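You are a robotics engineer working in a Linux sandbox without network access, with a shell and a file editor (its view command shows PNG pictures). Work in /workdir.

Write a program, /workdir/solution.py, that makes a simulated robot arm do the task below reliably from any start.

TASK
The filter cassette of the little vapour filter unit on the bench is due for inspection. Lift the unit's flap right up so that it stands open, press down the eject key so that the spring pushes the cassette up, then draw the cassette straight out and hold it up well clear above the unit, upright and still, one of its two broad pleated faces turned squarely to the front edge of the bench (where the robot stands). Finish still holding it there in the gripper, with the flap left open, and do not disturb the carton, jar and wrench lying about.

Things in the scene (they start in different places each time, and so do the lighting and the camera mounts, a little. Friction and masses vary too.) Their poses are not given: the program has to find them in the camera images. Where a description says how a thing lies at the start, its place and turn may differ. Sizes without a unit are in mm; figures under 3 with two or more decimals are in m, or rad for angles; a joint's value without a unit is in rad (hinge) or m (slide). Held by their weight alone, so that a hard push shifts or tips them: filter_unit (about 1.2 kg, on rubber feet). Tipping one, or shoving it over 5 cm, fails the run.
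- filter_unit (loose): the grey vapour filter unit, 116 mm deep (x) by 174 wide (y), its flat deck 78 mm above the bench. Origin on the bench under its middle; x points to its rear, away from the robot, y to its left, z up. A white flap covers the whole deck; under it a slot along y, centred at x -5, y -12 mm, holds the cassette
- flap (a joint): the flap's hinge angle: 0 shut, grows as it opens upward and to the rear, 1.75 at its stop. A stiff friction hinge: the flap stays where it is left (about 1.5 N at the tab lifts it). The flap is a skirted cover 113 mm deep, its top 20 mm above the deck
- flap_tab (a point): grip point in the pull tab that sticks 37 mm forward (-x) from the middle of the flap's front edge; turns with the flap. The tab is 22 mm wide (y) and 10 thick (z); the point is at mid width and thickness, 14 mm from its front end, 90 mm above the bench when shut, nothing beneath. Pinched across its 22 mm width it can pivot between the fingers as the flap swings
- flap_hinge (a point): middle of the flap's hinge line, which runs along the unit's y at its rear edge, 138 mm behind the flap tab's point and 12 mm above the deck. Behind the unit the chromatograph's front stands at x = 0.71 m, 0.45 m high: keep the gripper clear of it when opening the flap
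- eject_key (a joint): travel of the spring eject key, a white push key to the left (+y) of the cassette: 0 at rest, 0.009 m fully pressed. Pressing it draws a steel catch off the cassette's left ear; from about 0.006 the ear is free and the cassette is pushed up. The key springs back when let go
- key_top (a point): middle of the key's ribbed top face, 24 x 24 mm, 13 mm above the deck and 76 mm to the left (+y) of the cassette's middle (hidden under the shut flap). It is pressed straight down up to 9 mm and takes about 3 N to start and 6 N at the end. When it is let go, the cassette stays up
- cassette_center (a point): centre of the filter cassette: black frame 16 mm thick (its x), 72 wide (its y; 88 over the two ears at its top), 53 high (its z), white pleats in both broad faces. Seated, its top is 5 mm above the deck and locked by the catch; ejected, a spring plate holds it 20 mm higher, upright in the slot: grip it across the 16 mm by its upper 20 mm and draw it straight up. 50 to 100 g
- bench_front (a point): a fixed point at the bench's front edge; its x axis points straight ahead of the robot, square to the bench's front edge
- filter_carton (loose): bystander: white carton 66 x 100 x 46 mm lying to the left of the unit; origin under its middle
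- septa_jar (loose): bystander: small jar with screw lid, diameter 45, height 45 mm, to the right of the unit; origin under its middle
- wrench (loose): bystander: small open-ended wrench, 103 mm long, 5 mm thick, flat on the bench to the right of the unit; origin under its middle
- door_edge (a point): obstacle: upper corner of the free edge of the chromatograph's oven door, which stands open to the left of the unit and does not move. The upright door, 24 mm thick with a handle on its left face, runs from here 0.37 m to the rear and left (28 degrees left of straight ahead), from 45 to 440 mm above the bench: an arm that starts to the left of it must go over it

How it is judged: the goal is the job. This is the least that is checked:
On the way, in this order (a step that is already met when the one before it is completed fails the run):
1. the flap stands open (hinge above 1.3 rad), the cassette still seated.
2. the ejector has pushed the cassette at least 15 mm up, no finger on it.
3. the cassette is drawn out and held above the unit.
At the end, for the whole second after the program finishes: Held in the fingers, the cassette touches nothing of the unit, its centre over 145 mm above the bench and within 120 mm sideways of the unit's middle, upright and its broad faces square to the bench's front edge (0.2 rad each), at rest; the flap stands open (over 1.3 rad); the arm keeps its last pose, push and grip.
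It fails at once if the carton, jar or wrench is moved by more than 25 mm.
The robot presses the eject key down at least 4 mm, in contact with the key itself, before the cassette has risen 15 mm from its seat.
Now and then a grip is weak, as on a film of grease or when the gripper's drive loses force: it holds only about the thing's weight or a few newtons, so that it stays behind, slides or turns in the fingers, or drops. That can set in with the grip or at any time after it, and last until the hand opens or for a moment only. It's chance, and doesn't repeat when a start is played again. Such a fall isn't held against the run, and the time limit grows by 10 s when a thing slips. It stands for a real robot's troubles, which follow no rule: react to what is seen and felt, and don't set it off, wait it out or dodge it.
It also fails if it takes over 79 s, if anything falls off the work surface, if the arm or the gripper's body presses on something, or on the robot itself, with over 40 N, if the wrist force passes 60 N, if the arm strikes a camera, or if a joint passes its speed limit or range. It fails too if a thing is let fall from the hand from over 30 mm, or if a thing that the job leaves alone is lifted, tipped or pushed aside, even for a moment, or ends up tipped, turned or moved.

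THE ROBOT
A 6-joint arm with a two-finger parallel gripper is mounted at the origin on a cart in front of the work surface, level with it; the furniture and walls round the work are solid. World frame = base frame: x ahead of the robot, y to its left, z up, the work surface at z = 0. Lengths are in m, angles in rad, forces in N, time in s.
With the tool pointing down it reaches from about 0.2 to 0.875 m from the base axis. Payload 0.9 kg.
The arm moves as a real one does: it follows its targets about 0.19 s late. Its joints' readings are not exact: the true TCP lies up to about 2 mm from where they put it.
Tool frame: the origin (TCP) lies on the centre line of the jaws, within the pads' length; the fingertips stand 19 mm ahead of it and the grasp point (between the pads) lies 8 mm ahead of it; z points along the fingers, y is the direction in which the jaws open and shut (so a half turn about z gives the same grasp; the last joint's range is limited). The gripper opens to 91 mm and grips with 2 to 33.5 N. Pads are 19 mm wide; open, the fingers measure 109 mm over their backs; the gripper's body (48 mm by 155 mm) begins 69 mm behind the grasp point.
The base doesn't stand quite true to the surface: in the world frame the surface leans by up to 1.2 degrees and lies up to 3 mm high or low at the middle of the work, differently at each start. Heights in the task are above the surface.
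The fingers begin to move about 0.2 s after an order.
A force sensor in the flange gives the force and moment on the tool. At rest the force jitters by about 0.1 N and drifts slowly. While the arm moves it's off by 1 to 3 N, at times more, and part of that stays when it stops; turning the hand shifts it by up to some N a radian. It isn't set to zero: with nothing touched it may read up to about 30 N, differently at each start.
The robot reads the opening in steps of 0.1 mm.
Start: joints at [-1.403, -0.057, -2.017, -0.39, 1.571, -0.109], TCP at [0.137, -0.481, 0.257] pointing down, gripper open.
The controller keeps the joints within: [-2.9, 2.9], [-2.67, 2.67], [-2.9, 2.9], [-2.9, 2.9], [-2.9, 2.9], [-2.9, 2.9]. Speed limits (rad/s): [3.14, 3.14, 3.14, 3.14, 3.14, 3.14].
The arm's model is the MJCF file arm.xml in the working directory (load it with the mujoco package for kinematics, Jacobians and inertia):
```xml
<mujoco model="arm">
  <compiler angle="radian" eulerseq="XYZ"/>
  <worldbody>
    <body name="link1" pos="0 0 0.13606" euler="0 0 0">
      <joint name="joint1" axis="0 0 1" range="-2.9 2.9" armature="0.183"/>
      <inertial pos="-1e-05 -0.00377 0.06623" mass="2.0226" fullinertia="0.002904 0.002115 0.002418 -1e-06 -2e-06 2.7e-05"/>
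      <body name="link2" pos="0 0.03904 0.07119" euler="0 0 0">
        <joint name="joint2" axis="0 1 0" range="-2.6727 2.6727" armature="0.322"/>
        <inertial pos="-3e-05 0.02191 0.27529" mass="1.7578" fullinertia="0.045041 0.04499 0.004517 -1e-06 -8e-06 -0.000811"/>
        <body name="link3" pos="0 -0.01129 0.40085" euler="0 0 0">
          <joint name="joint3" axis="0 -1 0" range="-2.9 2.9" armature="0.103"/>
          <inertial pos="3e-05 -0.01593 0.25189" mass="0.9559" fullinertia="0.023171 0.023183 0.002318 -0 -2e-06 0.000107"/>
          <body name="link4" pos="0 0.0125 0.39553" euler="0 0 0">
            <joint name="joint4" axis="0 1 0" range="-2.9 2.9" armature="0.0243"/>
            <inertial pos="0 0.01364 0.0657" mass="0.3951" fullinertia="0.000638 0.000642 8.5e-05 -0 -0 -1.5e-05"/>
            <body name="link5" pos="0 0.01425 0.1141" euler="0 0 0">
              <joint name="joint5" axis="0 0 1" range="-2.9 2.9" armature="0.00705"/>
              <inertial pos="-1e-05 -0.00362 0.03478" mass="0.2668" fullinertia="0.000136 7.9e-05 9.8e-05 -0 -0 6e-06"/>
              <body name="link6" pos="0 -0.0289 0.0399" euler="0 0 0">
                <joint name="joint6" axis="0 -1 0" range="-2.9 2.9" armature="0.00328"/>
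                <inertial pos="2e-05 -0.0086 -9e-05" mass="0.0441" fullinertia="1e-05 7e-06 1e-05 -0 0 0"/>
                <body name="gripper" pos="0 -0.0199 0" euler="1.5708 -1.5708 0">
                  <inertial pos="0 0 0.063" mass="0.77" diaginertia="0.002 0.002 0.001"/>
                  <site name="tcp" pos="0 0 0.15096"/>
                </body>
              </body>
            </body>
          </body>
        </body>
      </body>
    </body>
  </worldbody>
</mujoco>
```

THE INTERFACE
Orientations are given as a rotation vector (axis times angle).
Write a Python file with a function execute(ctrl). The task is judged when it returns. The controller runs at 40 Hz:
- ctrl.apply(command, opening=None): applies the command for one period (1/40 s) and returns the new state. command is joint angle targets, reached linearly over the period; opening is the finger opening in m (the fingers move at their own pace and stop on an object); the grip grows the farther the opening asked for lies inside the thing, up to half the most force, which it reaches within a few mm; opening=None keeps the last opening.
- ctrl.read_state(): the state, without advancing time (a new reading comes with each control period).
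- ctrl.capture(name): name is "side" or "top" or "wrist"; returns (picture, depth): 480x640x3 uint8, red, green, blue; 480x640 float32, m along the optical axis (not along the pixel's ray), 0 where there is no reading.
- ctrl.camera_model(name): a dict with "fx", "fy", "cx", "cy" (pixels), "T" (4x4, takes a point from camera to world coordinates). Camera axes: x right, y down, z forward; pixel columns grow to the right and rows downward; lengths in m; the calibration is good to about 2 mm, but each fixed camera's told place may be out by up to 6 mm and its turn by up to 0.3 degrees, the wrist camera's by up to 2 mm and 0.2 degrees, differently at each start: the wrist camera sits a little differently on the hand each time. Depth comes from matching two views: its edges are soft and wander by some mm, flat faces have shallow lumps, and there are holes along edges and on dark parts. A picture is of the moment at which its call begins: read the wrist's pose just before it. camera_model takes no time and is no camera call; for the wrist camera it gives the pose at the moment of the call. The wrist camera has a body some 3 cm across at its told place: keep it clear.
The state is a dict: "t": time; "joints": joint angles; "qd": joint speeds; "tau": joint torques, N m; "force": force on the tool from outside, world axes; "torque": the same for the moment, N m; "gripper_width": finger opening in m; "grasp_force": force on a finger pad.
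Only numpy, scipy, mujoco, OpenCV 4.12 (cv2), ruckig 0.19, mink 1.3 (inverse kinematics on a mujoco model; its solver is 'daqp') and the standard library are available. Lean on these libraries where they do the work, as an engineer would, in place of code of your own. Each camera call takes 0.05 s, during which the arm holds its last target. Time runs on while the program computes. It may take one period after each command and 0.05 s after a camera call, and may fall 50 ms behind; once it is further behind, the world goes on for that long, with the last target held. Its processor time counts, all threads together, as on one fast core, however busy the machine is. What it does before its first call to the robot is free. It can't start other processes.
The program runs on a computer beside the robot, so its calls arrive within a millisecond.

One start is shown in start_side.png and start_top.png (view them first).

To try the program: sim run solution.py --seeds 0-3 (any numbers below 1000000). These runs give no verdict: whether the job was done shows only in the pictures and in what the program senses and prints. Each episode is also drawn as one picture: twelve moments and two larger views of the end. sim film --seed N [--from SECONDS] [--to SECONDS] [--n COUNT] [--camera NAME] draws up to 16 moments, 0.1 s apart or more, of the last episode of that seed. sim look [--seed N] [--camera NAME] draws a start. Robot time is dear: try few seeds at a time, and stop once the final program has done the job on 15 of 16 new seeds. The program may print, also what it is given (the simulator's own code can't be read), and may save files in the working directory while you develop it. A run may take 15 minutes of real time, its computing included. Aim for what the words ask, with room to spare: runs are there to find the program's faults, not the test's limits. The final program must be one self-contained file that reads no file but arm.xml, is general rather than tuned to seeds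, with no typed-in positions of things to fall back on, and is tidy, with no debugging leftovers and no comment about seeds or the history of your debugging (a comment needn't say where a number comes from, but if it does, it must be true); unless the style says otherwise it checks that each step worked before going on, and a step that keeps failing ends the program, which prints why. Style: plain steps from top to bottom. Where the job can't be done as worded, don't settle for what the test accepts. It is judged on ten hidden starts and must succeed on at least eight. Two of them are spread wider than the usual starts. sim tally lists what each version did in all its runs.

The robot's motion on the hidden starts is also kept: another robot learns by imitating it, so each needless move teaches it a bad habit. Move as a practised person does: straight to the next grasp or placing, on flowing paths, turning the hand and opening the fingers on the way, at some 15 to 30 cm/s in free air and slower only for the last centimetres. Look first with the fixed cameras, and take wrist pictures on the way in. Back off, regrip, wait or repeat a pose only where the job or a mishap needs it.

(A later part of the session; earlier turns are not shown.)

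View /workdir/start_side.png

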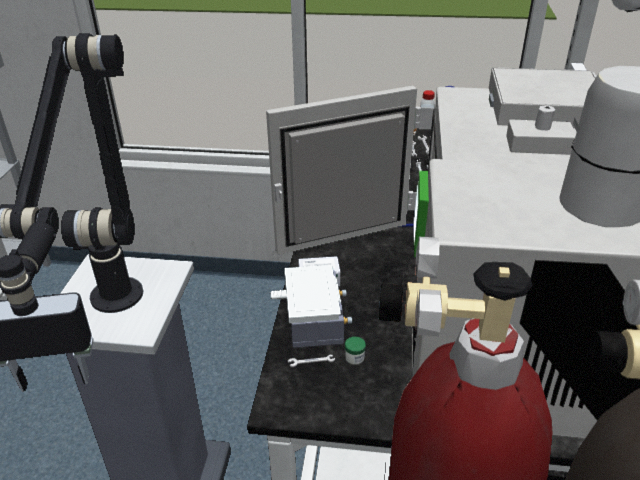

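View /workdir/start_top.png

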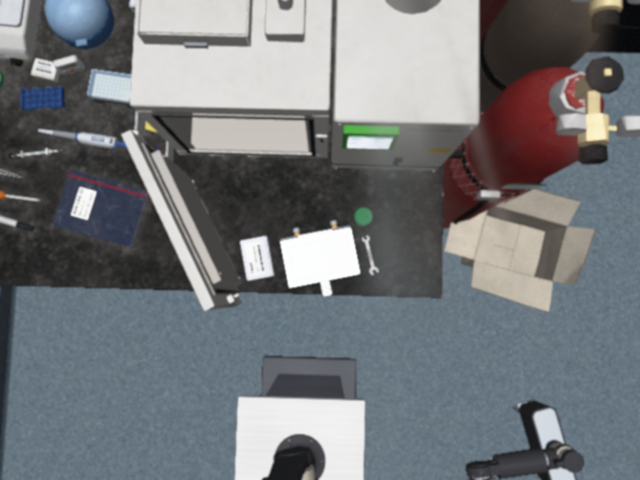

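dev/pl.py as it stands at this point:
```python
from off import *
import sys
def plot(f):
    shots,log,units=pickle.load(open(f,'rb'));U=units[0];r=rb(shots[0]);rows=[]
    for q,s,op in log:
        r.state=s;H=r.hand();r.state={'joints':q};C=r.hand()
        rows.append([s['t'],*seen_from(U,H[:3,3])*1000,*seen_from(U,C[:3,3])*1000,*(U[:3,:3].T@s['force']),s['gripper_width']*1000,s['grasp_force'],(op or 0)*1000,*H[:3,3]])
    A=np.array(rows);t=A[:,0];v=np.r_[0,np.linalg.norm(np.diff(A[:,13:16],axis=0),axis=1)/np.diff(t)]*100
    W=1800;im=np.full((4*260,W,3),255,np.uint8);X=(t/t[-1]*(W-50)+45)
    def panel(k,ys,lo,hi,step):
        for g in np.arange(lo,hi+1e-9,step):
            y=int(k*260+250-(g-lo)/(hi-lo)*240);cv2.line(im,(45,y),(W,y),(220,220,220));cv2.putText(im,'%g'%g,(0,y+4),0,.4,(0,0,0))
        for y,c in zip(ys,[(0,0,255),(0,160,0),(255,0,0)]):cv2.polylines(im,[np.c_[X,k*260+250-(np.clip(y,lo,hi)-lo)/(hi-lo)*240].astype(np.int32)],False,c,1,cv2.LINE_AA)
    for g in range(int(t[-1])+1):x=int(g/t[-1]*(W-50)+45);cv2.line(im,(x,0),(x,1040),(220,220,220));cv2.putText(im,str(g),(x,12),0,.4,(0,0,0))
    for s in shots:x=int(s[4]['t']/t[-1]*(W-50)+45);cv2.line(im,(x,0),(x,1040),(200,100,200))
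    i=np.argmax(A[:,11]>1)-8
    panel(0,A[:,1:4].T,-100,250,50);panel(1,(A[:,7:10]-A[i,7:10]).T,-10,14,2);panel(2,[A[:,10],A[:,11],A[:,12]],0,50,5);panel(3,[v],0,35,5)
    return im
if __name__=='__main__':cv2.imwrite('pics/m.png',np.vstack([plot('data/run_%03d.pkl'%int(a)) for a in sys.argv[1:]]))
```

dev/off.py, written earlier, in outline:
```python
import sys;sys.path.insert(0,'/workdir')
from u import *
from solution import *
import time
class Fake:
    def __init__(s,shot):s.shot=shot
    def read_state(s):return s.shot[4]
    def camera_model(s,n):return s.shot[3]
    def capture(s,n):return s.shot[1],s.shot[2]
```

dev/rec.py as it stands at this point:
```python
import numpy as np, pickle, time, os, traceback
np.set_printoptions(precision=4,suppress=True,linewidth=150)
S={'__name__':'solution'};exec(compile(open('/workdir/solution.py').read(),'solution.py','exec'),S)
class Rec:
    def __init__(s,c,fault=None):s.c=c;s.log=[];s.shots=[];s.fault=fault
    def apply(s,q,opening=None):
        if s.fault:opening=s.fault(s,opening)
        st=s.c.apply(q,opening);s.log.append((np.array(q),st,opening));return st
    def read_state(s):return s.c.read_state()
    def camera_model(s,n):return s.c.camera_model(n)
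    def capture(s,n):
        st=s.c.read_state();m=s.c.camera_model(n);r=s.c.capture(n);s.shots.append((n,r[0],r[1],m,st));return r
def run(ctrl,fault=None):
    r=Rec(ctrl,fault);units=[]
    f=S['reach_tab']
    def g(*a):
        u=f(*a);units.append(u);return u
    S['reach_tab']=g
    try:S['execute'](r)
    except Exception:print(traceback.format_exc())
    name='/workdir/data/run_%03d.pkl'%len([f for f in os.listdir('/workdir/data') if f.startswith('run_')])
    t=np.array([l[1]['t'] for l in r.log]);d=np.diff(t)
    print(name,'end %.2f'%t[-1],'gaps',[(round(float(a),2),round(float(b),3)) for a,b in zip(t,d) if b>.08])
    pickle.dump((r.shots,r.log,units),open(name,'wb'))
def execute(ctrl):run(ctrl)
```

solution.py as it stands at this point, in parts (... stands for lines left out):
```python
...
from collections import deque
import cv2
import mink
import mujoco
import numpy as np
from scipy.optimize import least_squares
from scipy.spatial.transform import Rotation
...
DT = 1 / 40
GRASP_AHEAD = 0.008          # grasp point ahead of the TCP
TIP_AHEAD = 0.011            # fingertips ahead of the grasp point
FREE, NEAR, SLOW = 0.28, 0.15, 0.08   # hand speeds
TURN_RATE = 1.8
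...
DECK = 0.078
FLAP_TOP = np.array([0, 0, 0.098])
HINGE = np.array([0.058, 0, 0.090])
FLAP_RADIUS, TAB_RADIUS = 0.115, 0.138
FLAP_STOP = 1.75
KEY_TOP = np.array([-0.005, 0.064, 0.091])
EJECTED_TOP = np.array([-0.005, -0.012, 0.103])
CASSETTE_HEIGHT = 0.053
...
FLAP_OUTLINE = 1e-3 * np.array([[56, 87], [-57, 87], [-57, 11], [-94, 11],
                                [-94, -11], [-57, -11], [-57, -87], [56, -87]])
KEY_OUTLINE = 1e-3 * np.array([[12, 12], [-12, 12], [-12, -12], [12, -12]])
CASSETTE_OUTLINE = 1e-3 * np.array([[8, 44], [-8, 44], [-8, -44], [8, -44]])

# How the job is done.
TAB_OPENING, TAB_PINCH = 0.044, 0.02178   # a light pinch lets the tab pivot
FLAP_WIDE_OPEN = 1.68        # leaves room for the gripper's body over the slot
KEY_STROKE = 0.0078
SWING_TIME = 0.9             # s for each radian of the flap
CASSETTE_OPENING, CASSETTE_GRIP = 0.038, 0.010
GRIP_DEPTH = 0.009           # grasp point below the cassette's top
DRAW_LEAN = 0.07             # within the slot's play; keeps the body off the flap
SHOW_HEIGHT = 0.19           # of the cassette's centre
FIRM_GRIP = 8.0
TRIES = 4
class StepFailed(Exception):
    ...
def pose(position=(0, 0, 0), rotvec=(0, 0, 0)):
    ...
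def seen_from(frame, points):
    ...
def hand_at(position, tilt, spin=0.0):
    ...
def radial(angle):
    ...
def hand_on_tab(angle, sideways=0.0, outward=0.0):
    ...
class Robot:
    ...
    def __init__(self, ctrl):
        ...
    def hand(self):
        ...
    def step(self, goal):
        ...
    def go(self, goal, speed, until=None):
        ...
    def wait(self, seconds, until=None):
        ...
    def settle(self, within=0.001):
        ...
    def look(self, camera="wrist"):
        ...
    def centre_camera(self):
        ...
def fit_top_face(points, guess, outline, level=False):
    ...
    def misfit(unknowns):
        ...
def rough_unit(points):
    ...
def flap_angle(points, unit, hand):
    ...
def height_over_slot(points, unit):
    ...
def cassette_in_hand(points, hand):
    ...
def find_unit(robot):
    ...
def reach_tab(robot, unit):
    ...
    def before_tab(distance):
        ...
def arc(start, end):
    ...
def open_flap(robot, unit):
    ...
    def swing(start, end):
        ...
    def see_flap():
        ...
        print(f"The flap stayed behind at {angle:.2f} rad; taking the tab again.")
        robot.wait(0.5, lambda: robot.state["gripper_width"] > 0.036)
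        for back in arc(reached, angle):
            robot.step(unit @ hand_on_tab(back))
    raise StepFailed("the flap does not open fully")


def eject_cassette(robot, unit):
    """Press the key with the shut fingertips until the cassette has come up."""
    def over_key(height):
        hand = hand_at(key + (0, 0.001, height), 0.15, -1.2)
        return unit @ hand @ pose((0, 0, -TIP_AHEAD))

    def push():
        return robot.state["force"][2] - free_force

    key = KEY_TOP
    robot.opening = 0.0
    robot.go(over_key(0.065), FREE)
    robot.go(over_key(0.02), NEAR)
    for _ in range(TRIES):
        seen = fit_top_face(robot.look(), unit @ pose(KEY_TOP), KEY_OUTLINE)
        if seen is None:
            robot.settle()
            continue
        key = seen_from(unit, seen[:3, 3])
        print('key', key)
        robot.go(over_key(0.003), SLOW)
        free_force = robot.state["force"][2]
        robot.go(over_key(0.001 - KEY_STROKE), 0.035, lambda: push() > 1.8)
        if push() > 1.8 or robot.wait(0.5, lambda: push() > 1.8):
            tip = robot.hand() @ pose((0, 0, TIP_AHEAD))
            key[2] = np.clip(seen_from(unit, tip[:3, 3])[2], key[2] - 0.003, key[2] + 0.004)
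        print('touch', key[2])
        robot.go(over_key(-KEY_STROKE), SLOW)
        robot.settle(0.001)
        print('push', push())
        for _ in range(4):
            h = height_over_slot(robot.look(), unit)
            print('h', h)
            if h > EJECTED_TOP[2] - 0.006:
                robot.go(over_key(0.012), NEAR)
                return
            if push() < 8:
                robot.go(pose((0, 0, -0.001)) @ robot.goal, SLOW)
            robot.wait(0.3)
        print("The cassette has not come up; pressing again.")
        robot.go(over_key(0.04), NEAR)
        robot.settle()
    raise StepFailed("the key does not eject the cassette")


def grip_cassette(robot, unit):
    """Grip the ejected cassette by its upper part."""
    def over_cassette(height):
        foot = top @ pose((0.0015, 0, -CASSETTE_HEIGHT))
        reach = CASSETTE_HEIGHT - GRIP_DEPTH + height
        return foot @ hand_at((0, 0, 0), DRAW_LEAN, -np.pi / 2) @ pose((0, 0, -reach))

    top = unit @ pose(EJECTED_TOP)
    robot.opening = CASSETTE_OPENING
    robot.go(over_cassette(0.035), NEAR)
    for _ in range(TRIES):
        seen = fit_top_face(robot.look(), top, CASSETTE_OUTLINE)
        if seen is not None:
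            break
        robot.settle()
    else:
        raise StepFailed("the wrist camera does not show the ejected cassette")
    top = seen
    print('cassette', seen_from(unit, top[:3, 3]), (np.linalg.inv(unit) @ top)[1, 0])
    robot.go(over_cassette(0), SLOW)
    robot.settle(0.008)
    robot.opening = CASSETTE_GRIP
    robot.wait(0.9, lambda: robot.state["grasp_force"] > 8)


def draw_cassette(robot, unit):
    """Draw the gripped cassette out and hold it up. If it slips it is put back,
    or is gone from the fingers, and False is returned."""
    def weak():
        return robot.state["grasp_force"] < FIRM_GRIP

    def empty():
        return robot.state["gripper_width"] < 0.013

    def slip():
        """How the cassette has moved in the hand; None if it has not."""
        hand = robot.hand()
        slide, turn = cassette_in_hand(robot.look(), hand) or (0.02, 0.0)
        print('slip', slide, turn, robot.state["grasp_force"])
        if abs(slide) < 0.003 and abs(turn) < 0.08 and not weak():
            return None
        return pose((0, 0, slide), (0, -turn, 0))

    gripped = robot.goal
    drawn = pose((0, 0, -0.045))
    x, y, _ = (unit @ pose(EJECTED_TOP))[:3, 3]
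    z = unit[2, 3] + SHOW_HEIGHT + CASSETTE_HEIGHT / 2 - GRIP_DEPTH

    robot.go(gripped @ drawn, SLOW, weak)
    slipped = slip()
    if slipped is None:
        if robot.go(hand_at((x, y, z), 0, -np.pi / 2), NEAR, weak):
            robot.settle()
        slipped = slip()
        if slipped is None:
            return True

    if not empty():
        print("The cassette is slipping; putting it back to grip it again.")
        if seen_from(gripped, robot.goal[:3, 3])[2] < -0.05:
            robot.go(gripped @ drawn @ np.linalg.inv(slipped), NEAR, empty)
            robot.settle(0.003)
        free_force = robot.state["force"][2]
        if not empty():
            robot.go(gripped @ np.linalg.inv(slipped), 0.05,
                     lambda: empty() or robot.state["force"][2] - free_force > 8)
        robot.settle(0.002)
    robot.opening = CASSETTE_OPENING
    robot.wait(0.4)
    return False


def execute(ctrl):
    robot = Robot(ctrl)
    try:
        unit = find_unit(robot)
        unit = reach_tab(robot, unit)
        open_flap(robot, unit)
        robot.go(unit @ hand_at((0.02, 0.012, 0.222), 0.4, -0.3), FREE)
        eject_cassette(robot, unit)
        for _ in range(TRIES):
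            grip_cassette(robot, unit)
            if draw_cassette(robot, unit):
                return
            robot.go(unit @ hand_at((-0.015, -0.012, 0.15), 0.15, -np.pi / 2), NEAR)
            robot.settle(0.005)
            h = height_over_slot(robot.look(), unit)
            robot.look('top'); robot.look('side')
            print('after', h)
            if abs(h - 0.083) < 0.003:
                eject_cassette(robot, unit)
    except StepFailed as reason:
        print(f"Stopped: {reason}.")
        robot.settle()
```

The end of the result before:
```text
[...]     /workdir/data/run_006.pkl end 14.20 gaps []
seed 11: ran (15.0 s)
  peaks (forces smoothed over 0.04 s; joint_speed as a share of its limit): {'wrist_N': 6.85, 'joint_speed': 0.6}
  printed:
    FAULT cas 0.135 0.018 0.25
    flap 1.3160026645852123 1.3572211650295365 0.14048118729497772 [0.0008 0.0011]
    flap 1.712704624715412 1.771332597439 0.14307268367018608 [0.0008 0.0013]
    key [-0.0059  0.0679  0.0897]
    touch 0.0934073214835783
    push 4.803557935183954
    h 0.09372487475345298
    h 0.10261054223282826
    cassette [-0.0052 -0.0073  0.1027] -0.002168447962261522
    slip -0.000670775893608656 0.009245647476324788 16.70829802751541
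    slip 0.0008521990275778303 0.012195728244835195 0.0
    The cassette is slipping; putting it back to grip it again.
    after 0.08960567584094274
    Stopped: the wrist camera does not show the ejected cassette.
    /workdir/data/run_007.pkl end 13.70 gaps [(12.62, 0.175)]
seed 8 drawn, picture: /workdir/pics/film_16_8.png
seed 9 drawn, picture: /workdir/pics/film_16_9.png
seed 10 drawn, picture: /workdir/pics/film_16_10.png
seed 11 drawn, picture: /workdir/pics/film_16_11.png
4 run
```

```bash
cd /workdir; python - <<'E'
import pickle,cv2,numpy as np
ims=[]
for f,idx in ((9,(9,10,13,14,15)),(7,(9,10,11,12,13)),(6,(-5,-4,-3,-2,-1))):
    shots,log,units=pickle.load(open('/workdir/data/run_%03d.pkl'%f,'rb'))
    print([(i,s[0],round(s[4]['t'],2)) for i,s in enumerate(shots)])
    w=[s for s in shots if s[0]=='wrist']
    sel={9:w[7:11],7:w[8:12],6:w[-4:]}[f]
    ims.append(np.hstack([s[1][...,::-1] for s in sel]))
cv2.imwrite('/workdir/pics/m.png',cv2.resize(np.vstack(ims),None,fx=.75,fy=.75))
E
python dev/pl.py 6 7; mv pics/m.png pics/m2.png; python - <<'E'
import pickle,cv2,numpy as np
ims=[]
for f in (9,7,6):
    shots,log,units=pickle.load(open('/workdir/data/run_%03d.pkl'%f,'rb'))
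    w=[s for s in shots if s[0]=='wrist']
    sel={9:w[7:11],7:w[8:12],6:w[-4:]}[f]
    ims.append(np.hstack([s[1][...,::-1] for s in sel]))
cv2.imwrite('/workdir/pics/m.png',cv2.resize(np.vstack(ims),None,fx=.75,fy=.75))
E
```

View /workdir/pics/m.png

View /workdir/pics/m2.png

```text
[(0, 'top', 0.0), (1, 'wrist', 0.05), (2, 'wrist', 2.25), (3, 'wrist', 4.95), (4, 'wrist', 5.47), (5, 'wrist', 6.62), (6, 'wrist', 8.12), (7, 'wrist', 8.82), (8, 'wrist', 10.53), (9, 'wrist', 11.68), (10, 'wrist', 12.93), (11, 'top', 12.97), (12, 'side', 13.03), (13, 'wrist', 13.22), (14, 'wrist', 14.9), (15, 'wrist', 18.12), (16, 'top', 18.18), (17, 'side', 18.23), (18, 'wrist', 18.43), (19, 'wrist', 20.12), (20, 'wrist', 23.2), (21, 'top', 23.25), (22, 'side', 23.3), (23, 'wrist', 23.5), (24, 'wrist', 24.05), (25, 'wrist', 24.12), (26, 'wrist', 24.2)]
[(0, 'top', 0.0), (1, 'wrist', 0.05), (2, 'wrist', 2.33), (3, 'wrist', 5.03), (4, 'wrist', 5.55), (5, 'wrist', 6.7), (6, 'wrist', 7.58), (7, 'wrist', 7.95), (8, 'wrist', 8.7), (9, 'wrist', 10.4), (10, 'wrist', 10.93), (11, 'wrist', 12.62), (12, 'top', 12.68), (13, 'side', 12.72), (14, 'wrist', 12.93), (15, 'wrist', 13.45), (16, 'wrist', 13.53), (17, 'wrist', 13.6)]
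[(0, 'top', 0.0), (1, 'wrist', 0.05), (2, 'wrist', 2.52), (3, 'wrist', 4.9), (4, 'wrist', 7.38), (5, 'wrist', 7.9), (6, 'wrist', 9.07), (7, 'wrist', 10.55), (8, 'wrist', 11.28), (9, 'wrist', 12.97), (10, 'wrist', 14.2)]
```

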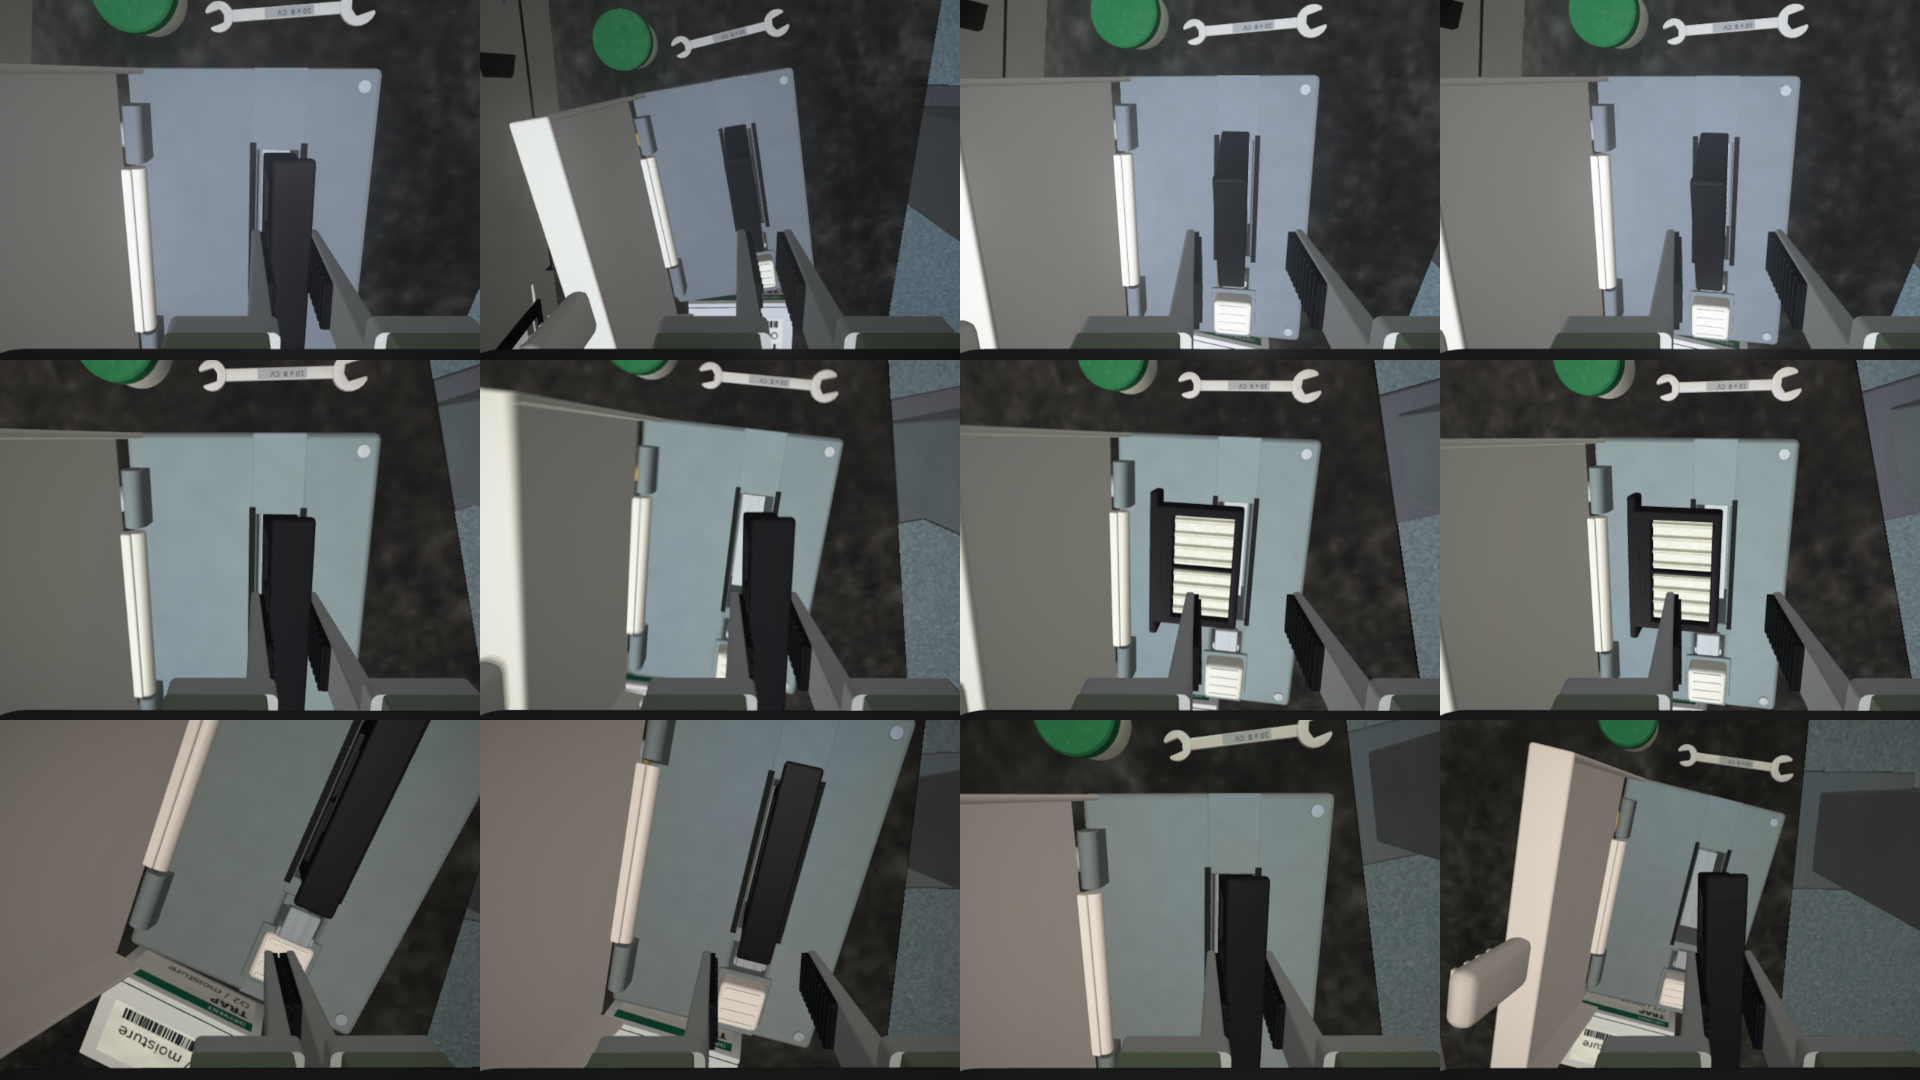

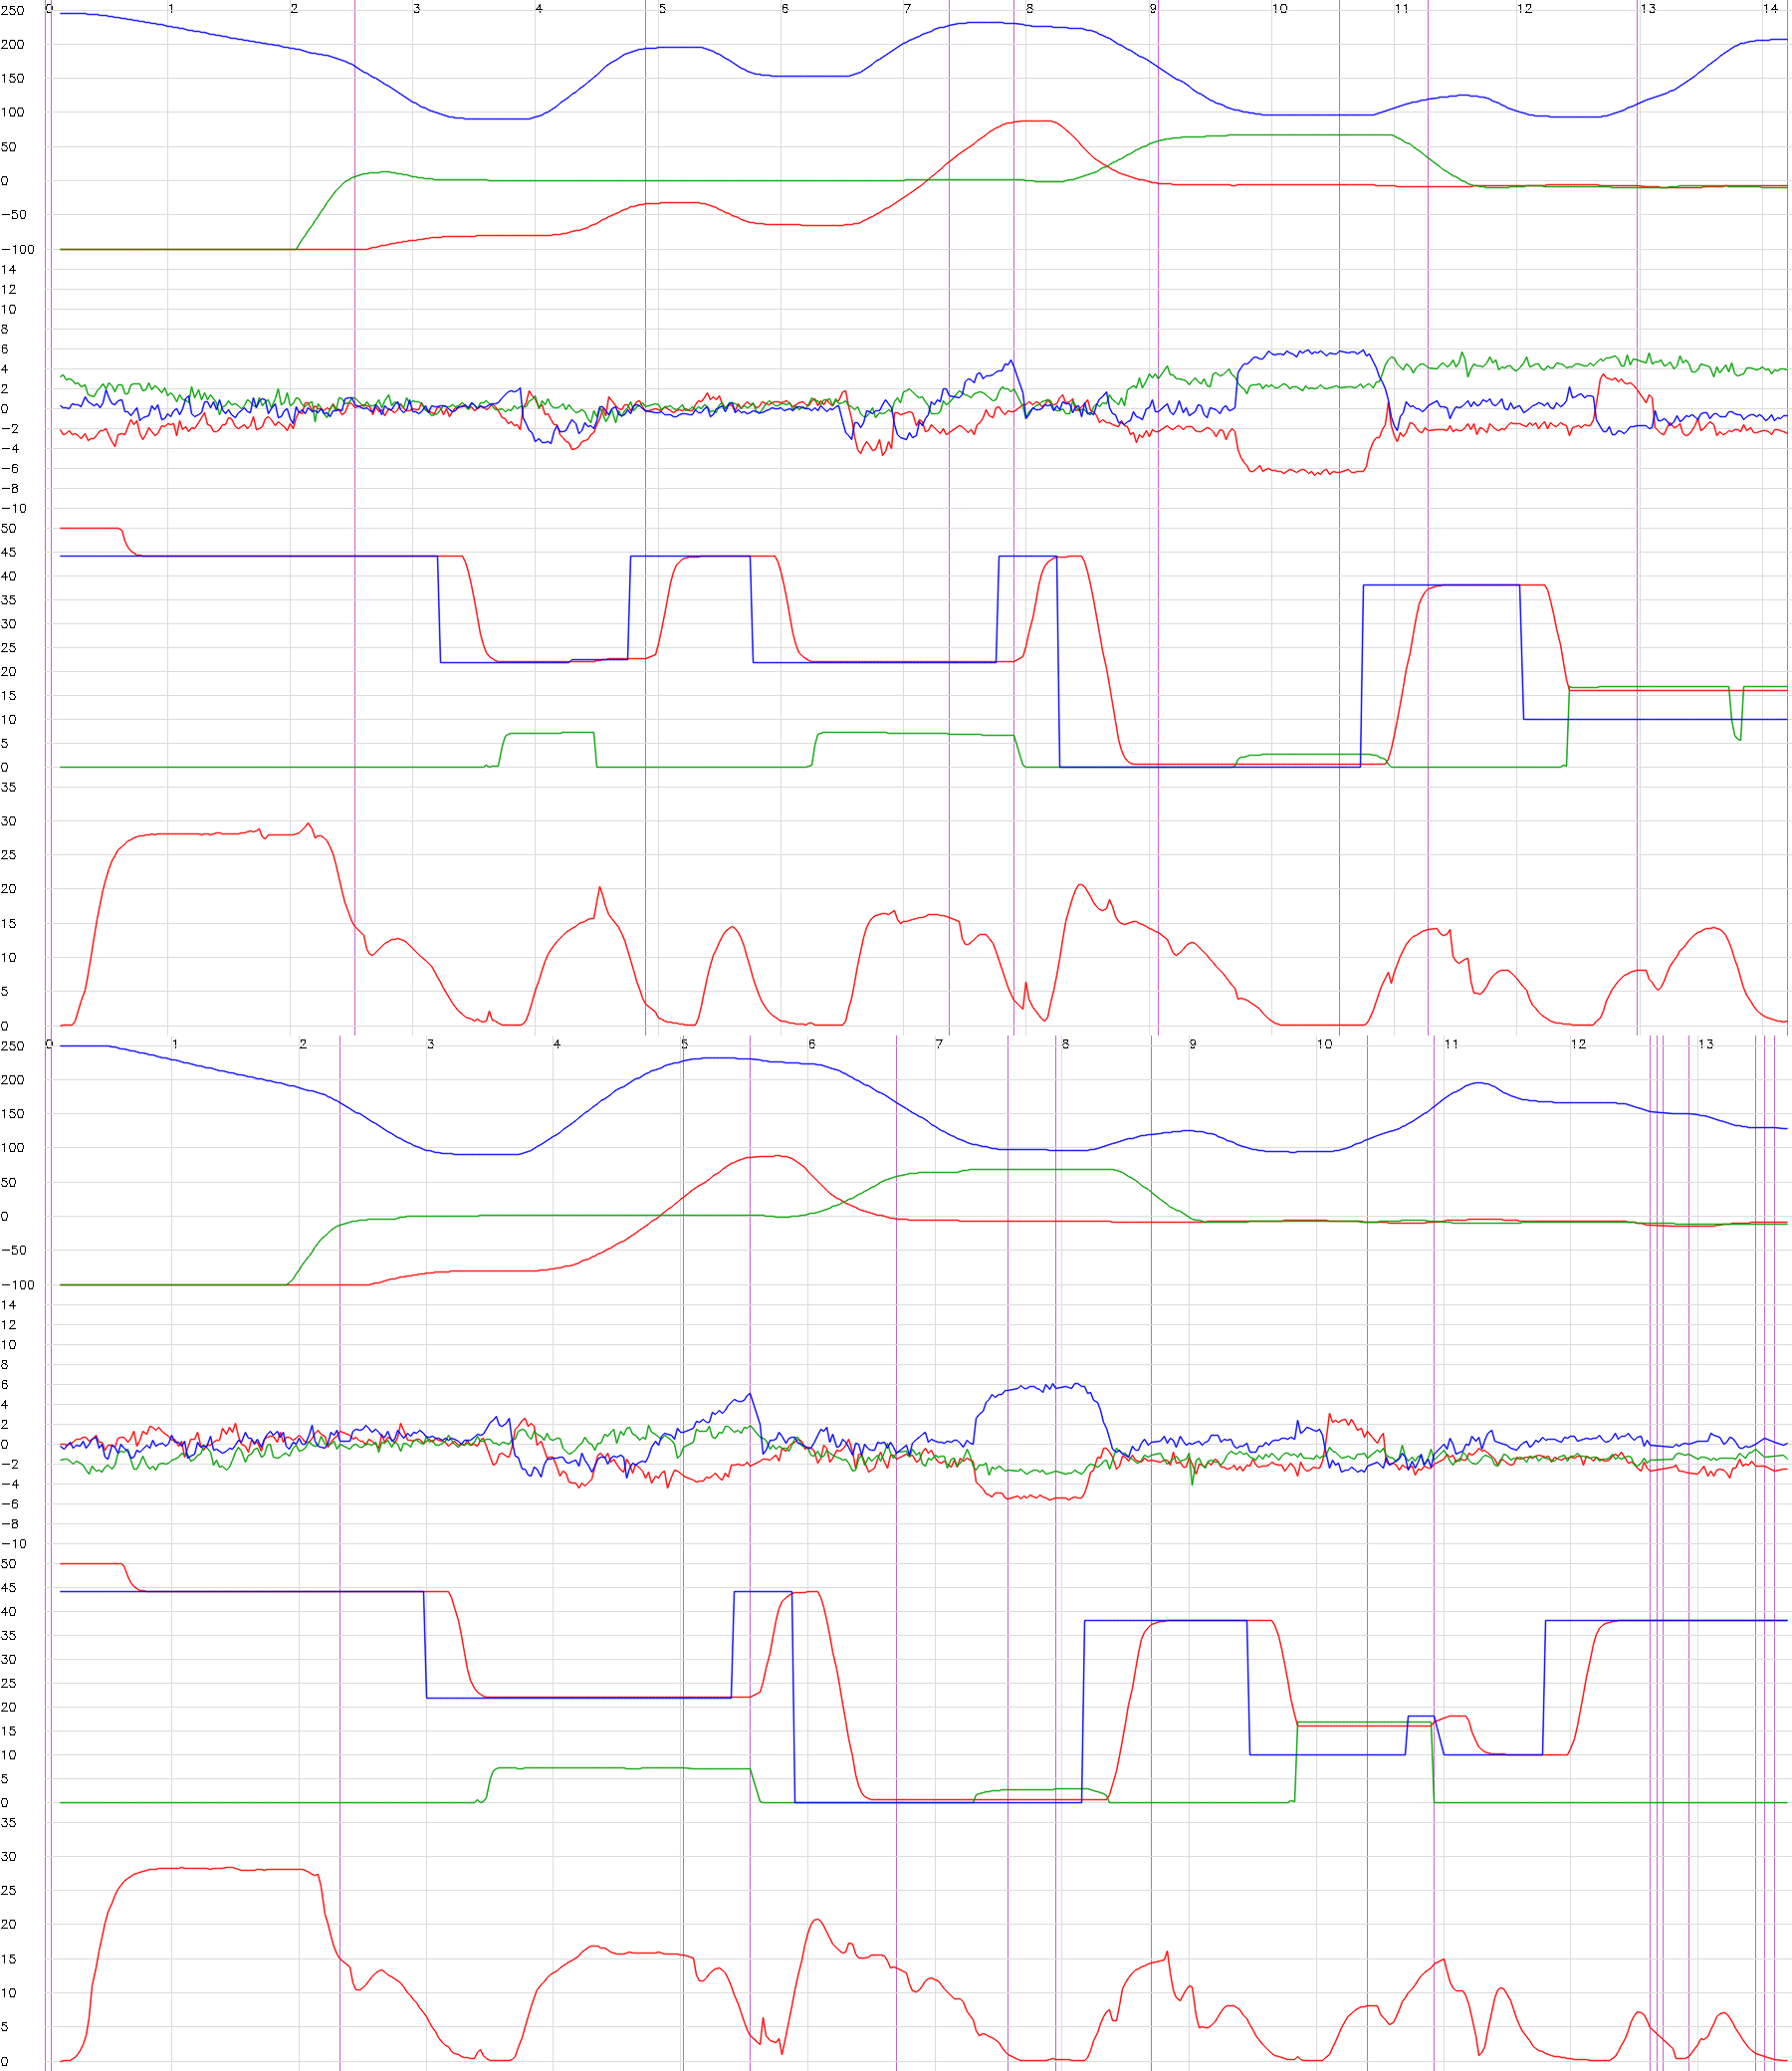

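```bash
cd /workdir; cat > dev/h.py <<'E'
from off import *
for f in range(10):
    shots,log,units=pickle.load(open('data/run_%03d.pkl'%f,'rb'));U=units[0];r=rb(shots[0]);z=[];g=[]
    for q,s,op in log:
        if op==0 and s['gripper_width']<.002:
            r.state=s;z.append(seen_from(U,(r.hand()@pose((0,0,TIP_AHEAD)))[:3,3])[2]);g.append(s['grasp_force'])
    g=np.array(g);i=np.argmax(g>.5);print(f,'touch %.1f lowest %.1f'%(z[i]*1000,min(z)*1000),g[i-2:i+3],g.max())
shots,log,units=pickle.load(open('data/run_006.pkl','rb'))
for q,s,op in log[-22:-10]:print(s['t'],s['grasp_force'],s['gripper_width'],s['force'])
E
python dev/h.py
```

```text
0 touch 90.0 lowest 82.7 [0.     0.001  1.3188 1.4964 1.9256] 2.6319439238795894
1 touch 91.3 lowest 82.8 [0.     0.     1.4645 1.5054 1.8309] 2.812956484701772
2 touch 91.4 lowest 83.5 [0.     0.     1.0408 1.5325 1.8346] 2.6591909035441263
3 touch 89.9 lowest 82.7 [0.     0.     1.5352 1.5806 1.8035] 2.576450703490991
4 touch 92.8 lowest 85.7 [0.     0.     1.3474 1.6174 1.8853] 2.6043817243271405
5 touch 93.0 lowest 85.7 [0.     0.     1.6136 1.6381 1.919 ] 2.583133063039895
6 touch 92.1 lowest 84.9 [0.     0.1618 1.462  1.8911 2.0431] 2.6646408452978676
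7 touch 93.4 lowest 85.6 [0.     0.     1.611  1.7502 1.9408] 2.752633752734255
8 touch 90.9 lowest 82.9 [0.     0.     1.3838 1.5951 1.7528] 2.6763896482643923
9 touch 90.8 lowest 83.8 [0.     0.0013 1.3684 1.5777 1.9366] 2.6021544823554876
13.675 16.6862228885293 0.015904 [ 5.0209 27.5855 14.5617]
13.7 16.686324644833803 0.015904 [ 5.2469 27.9249 14.5377]
13.725 16.686392817646265 0.015904 [ 5.3444 27.269  15.0257]
13.75 9.69816841185093 0.015904 [ 5.4735 28.132  15.0606]
13.775 6.524991989135742 0.015904 [ 5.4239 27.0019 14.7962]
13.8 5.694710724055767 0.016016 [ 5.4093 26.8001 14.706 ]
13.825 5.435241088271141 0.016016 [ 5.2161 26.9297 14.6927]
13.85 16.750216707587242 0.015904 [ 5.9155 26.8759 14.1975]
13.875 16.74960047006607 0.015904 [ 5.4689 27.6242 14.581 ]
13.9 16.750059351325035 0.015904 [ 5.774  27.5707 14.7342]
13.925 16.749892607331276 0.015904 [ 5.2927 27.569  14.7057]
13.95 16.75020821392536 0.015904 [ 5.2163 27.5003 14.5885]
```

```bash
cd /workdir; python - <<'E'
s=open('solution.py').read()
a=s.index('def eject_cassette(')
s=s[:a]+'''def eject_cassette(robot, unit):
    """Press the key with the shut fingertips until the cassette has come up."""
    def over_key(height):
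        return unit @ hand_at(key + (0, 0, height), 0.15, -1.2) @ pose((0, 0, -TIP_AHEAD))

    def tip_height():
        return seen_from(unit, (robot.hand() @ pose((0, 0, TIP_AHEAD)))[:3, 3])[2]

    def push():
        return robot.state["force"][2] - free_force

    def touching():
        return robot.state["grasp_force"] > 0.5 or push() > 3

    key = KEY_TOP
    robot.opening = 0.0
    robot.go(over_key(0.065), FREE)
    robot.go(over_key(0.02), NEAR)
    for _ in range(TRIES):
        seen = fit_top_face(robot.look(), unit @ pose(KEY_TOP), KEY_OUTLINE)
        if seen is None:
            robot.go(over_key(0.04), NEAR)
            robot.settle(0.005)
            continue
        key = seen_from(unit, seen[:3, 3])
        robot.go(over_key(0.004), SLOW)
        free_force = robot.state["force"][2]
        robot.go(over_key(-0.006), 0.035, touching)
        if touching() or robot.wait(0.5, touching):
            key[2] = min(tip_height(), key[2] + 0.005)
        robot.go(over_key(-KEY_STROKE), SLOW)
        robot.wait(0.5, lambda: tip_height() < key[2] - KEY_STROKE + 0.001 or push() > 10)
        for _ in range(5):
            print('key', key, tip_height(), push())
            if height_over_slot(robot.look(), unit) > EJECTED_TOP[2] - 0.012:
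                robot.go(over_key(0.012), NEAR)
                return
            if push() < 8:
                robot.go(pose((0, 0, -0.0005)) @ robot.goal, SLOW)
            robot.wait(0.15)
        print("The cassette has not come up; pressing again.")
        robot.go(over_key(0.04), NEAR)
        robot.settle(0.005)
    raise StepFailed("the key is not seen or does not eject the cassette")


def grip_cassette(robot, unit):
    """Grip the ejected cassette by its upper part."""
    def over_cassette(height):
        foot = top @ pose((0.001, 0, -CASSETTE_HEIGHT))
        reach = CASSETTE_HEIGHT - GRIP_DEPTH + height
        return foot @ hand_at((0, 0, 0), DRAW_LEAN, -np.pi / 2) @ pose((0, 0, -reach))

    top = unit @ pose(EJECTED_TOP)
    robot.opening = CASSETTE_OPENING
    robot.go(over_cassette(0.035), NEAR)
    for _ in range(TRIES):
        seen = fit_top_face(robot.look(), top, CASSETTE_OUTLINE)
        if seen is not None:
            break
        robot.settle()
    else:
        raise StepFailed("the wrist camera does not show the ejected cassette")
    top = seen
    print('cassette', seen_from(unit, top[:3, 3]), (np.linalg.inv(unit) @ top)[1, 0])
    robot.go(over_cassette(0), SLOW)
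    robot.settle(0.008)
    robot.opening = CASSETTE_GRIP
    robot.wait(0.9, lambda: robot.state["grasp_force"] > FIRM_GRIP)


def draw_cassette(robot, unit):
    """Draw the gripped cassette out and hold it up. If it slips it is put back,
    or is gone from the fingers, and False is returned."""
    def empty():
        return robot.state["gripper_width"] < 0.013 or robot.state["grasp_force"] < 0.1

    def firm():
        return robot.state["grasp_force"] > FIRM_GRIP

    def see_slip():
        r = cassette_in_hand(robot.look(), robot.hand()) or (0.02, 0.0)
        print('slip', r, robot.state["grasp_force"])
        return r

    def over_slot(height):
        return unit @ pose((-0.002, 0, height)) @ np.linalg.inv(unit) @ gripped

    gripped = robot.goal
    x, y, _ = (unit @ pose(EJECTED_TOP))[:3, 3]
    z = unit[2, 3] + SHOW_HEIGHT + CASSETTE_HEIGHT / 2 - GRIP_DEPTH

    robot.go(over_slot(0.04), SLOW, empty)
    slide, turn = see_slip()
    if firm() and slide < 0.003:
        if robot.go(over_slot(0.09), NEAR, empty) and robot.go(hand_at((x, y, z), 0, -np.pi / 2), NEAR, empty):
            robot.settle()
        slide, turn = see_slip()
        still = True
        if 0.001 < slide < 0.008 and firm():
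            robot.wait(0.2)
            before, (slide, turn) = slide, see_slip()
            still = slide - before < 0.0005
        if firm() and still and slide < 0.008 and abs(turn) < 0.08:
            return True

    if not empty():
        print("The cassette is slipping; putting it back to grip it again.")
        undo_slip = np.linalg.inv(pose((0, 0, slide), (0, -turn, 0)))
        if robot.goal[2, 3] > over_slot(0.05)[2, 3]:
            robot.go(over_slot(0.04) @ undo_slip, NEAR, empty)
            robot.settle(0.003)
        free_force = robot.state["force"][2]
        if not empty():
            robot.go(gripped @ undo_slip, 0.05,
                     lambda: empty() or robot.state["force"][2] - free_force > 8)
        robot.settle(0.002)
    robot.opening = CASSETTE_OPENING
    robot.wait(0.4)
    return False


'''+s[s.index('def execute('):]
s=s.replace("KEY_STROKE = 0.0078","KEY_STROKE = 0.008")
open('solution.py','w').write(s)
E
sed -i 's/^    print(name,/    g=np.array([l[1]["grasp_force"] for l in r.log]);op=np.array([l[2] or 0 for l in r.log]);k=(op==.01)\&(np.maximum.accumulate(g*(op==.01))>12);print("mingrip",g[k].min() if k.any() else None)\n    print(name,/' dev/rec.py
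sim run dev/rec.py --seeds 12-19
```

```text
seed 12: ran (12.7 s)
  peaks (forces smoothed over 0.04 s; joint_speed as a share of its limit): {'wrist_N': 6.13, 'joint_speed': 0.6}
  printed:
    flap 1.3192074950350199 1.3563042483343197 0.13978359049120417 [0.0013 0.0008]
    flap 1.7052580273400677 1.768135737496062 0.14228491278156827 [0.0014 0.0009]
    key [-0.0054  0.0651  0.0897] 0.08267456328749627 5.33363077378489
    cassette [-0.0062 -0.0111  0.1019] -0.017041758527899364
    slip (np.float64(-0.0007614018145154118), np.float64(0.02098376541617325)) 16.706981398165226
    slip (np.float64(-0.0008028561204976789), np.float64(0.01989555708945055)) 16.70741954818368
    mingrip 16.70456573367119
    /workdir/data/run_011.pkl end 11.35 gaps []
seed 13: ran (13.15 s)
  peaks (forces smoothed over 0.04 s; joint_speed as a share of its limit): {'wrist_N': 6.39, 'joint_speed': 0.6}
  printed:
    flap 1.3186513176061985 1.3559593455138836 0.14028616694345544 [0.0006 0.0004]
    flap 1.7076524321376565 1.7672080827315682 0.14216554292748965 [0.0006 0.0004]
    key [-0.0072  0.0661  0.0915] 0.0845217431677287 4.506612044449765
    cassette [-0.0066 -0.0093  0.1024] 0.0002862155417146604
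    slip (np.float64(-0.00025297199915872044), np.float64(-0.000225864025585698)) 16.751981377601624
    slip (np.float64(-0.00033447778459265096), np.float64(0.001558149346294633)) 16.749851927161217
    mingrip 16.748211309313774
    /workdir/data/run_012.pkl end 11.80 gaps []
seed 14: ran (12.47 s)
  peaks (forces smoothed over 0.04 s; joint_speed as a share of its limit): {'wrist_N': 6.45, 'joint_speed': 0.58}
  printed:
    flap 1.3201924902822268 1.3581911899148387 0.14005250909732517 [0.0018 0.0009]
    flap 1.7114514562116623 1.7696516278239527 0.14235900865175358 [0.0019 0.001 ]
    key [-0.0057  0.0668  0.0919] 0.08483515613259514 6.170158025228125
    cassette [-0.0053 -0.0089  0.1025] 0.005913513885492879
    slip (np.float64(-0.0005299345659216873), np.float64(0.015085678750438758)) 16.73895936459303
    slip (np.float64(-0.00017767494157027927), np.float64(0.00334428423351694)) 16.735067032277584
    mingrip 16.734361052513123
    /workdir/data/run_010.pkl end 11.12 gaps []
seed 15: ran (13.95 s)
  peaks (forces smoothed over 0.04 s; joint_speed as a share of its limit): {'wrist_N': 6.2, 'joint_speed': 0.6}
  printed:
    flap 2.239367451560382 1.3606294738265932 0.14037782256463832 [ 0.0004 -0.0002]
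    flap 1.6349436899480823 1.6902109799316276 0.14232804800938192 [ 0.0004 -0.0001]
    The flap stayed behind at 1.63 rad; taking the tab again.
    flap 2.263120849489423 1.637017529865601 0.13755134468773556 [ 0.0001 -0.    ]
    flap 2.2448289329009965 1.6861169126796252 0.1376074814771273 [ 0.0001 -0.0001]
    key [-0.005   0.065   0.0907] 0.08364700775878449 5.227717573692868
    cassette [-0.0054 -0.0101  0.1021] -0.0038488580548380964
    slip (np.float64(-0.0005624355349556267), np.float64(0.011739076069534825)) 16.7246151342988
    slip (np.float64(-0.00013748112066450623), np.float64(-0.0029227550652461782)) 16.72366127371788
    mingrip 16.722357608377934
    /workdir/data/run_013.pkl end 12.60 gaps []
seed 16: ran (12.65 s)
  peaks (forces smoothed over 0.04 s; joint_speed as a share of its limit): {'wrist_N': 6.45, 'joint_speed': 0.59}
  printed:
    flap 1.3069590205557182 1.3596880693144355 0.14094799952527734 [0.0008 0.0012]
    flap 1.705234249267872 1.7861321278170035 0.14403504250411686 [0.001  0.0013]
    key [-0.0056  0.0664  0.0906] 0.08355340949626329 5.067635316405683
    cassette [-0.0048 -0.0082  0.1023] 0.007136593440638233
    slip (np.float64(-0.0005452276166788925), np.float64(0.015046066076072591)) 16.75115928053856
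    slip (np.float64(-0.0004530431716013965), np.float64(0.01124269405195832)) 16.74778014421463
    mingrip 16.747338473796844
    /workdir/data/run_014.pkl end 11.30 gaps []
seed 17: ran (12.55 s)
  peaks (forces smoothed over 0.04 s; joint_speed as a share of its limit): {'wrist_N': 6.33, 'joint_speed': 0.59}
  printed:
    flap 1.3254096648795224 1.358983463315554 0.13910652332058243 [ 0.0026 -0.0011]
    flap 1.7091313459978952 1.7664049484322495 0.1410841805340259 [ 0.0028 -0.0011]
    key [-0.0067  0.0658  0.0913] 0.08432785647231825 5.4979618781447925
    cassette [-0.0065 -0.0098  0.1021] -0.005566645113814271
    slip (np.float64(1.5894002718603792e-05), np.float64(-0.0046004871231720874)) 16.716367676854134
    slip (np.float64(-0.00032366186515782325), np.float64(0.003956743935092295)) 16.7140313051641
    mingrip 16.673647742718458
    /workdir/data/run_015.pkl end 11.20 gaps []
seed 18: ran (13.1 s)
  peaks (forces smoothed over 0.04 s; joint_speed as a share of its limit): {'wrist_N': 6.44, 'joint_speed': 0.6}
  printed:
    flap 1.3105232229964965 1.3620037914767884 0.14082579615467156 [0.0015 0.0006]
    flap 1.70494278944036 1.7855534338479706 0.14368861660029045 [0.0017 0.0008]
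    key [-0.0059  0.0677  0.0895] 0.08244136042728702 4.638263924709105
    cassette [-0.0048 -0.0076  0.102 ] 0.0019117937106399138
    slip (np.float64(-1.0207222107854602e-05), np.float64(0.00519673807671096)) 16.750312708318233
    slip (np.float64(7.997602716941499e-05), np.float64(0.0006550577512956622)) 16.74301564693451
    mingrip 16.74077019095421
    /workdir/data/run_016.pkl end 11.75 gaps []
seed 19: ran (13.05 s)
  peaks (forces smoothed over 0.04 s; joint_speed as a share of its limit): {'wrist_N': 6.53, 'joint_speed': 0.6}
  printed:
    flap 1.3121581657341879 1.3585725216754247 0.13977543195615047 [ 0.0004 -0.0001]
    flap 1.7040586692414368 1.7758424438824247 0.1420268591776609 [ 0.0005 -0.    ]
    key [-0.0054  0.0659  0.0904] 0.0833686630787905 4.419785353016902
    cassette [-0.0056 -0.009   0.1017] 0.00326845688628264
    slip (np.float64(-0.00028571156105509747), np.float64(-0.000896003070446828)) 16.747409105300903
    slip (np.float64(-0.00015368159964414783), np.float64(-0.0047834555751130915)) 16.74487642943859
    mingrip 16.7434461414814
    /workdir/data/run_017.pkl end 11.70 gaps []
seed 12 drawn, picture: /workdir/pics/film_24_12.png
seed 13 drawn, picture: /workdir/pics/film_24_13.png
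seed 14 drawn, picture: /workdir/pics/film_24_14.png
seed 15 drawn, picture: /workdir/pics/film_24_15.png
seed 16 drawn, picture: /workdir/pics/film_24_16.png
seed 17 drawn, picture: /workdir/pics/film_24_17.png
seed 18 drawn, picture: /workdir/pics/film_24_18.png
seed 19 drawn, picture: /workdir/pics/film_24_19.png
8 run
```

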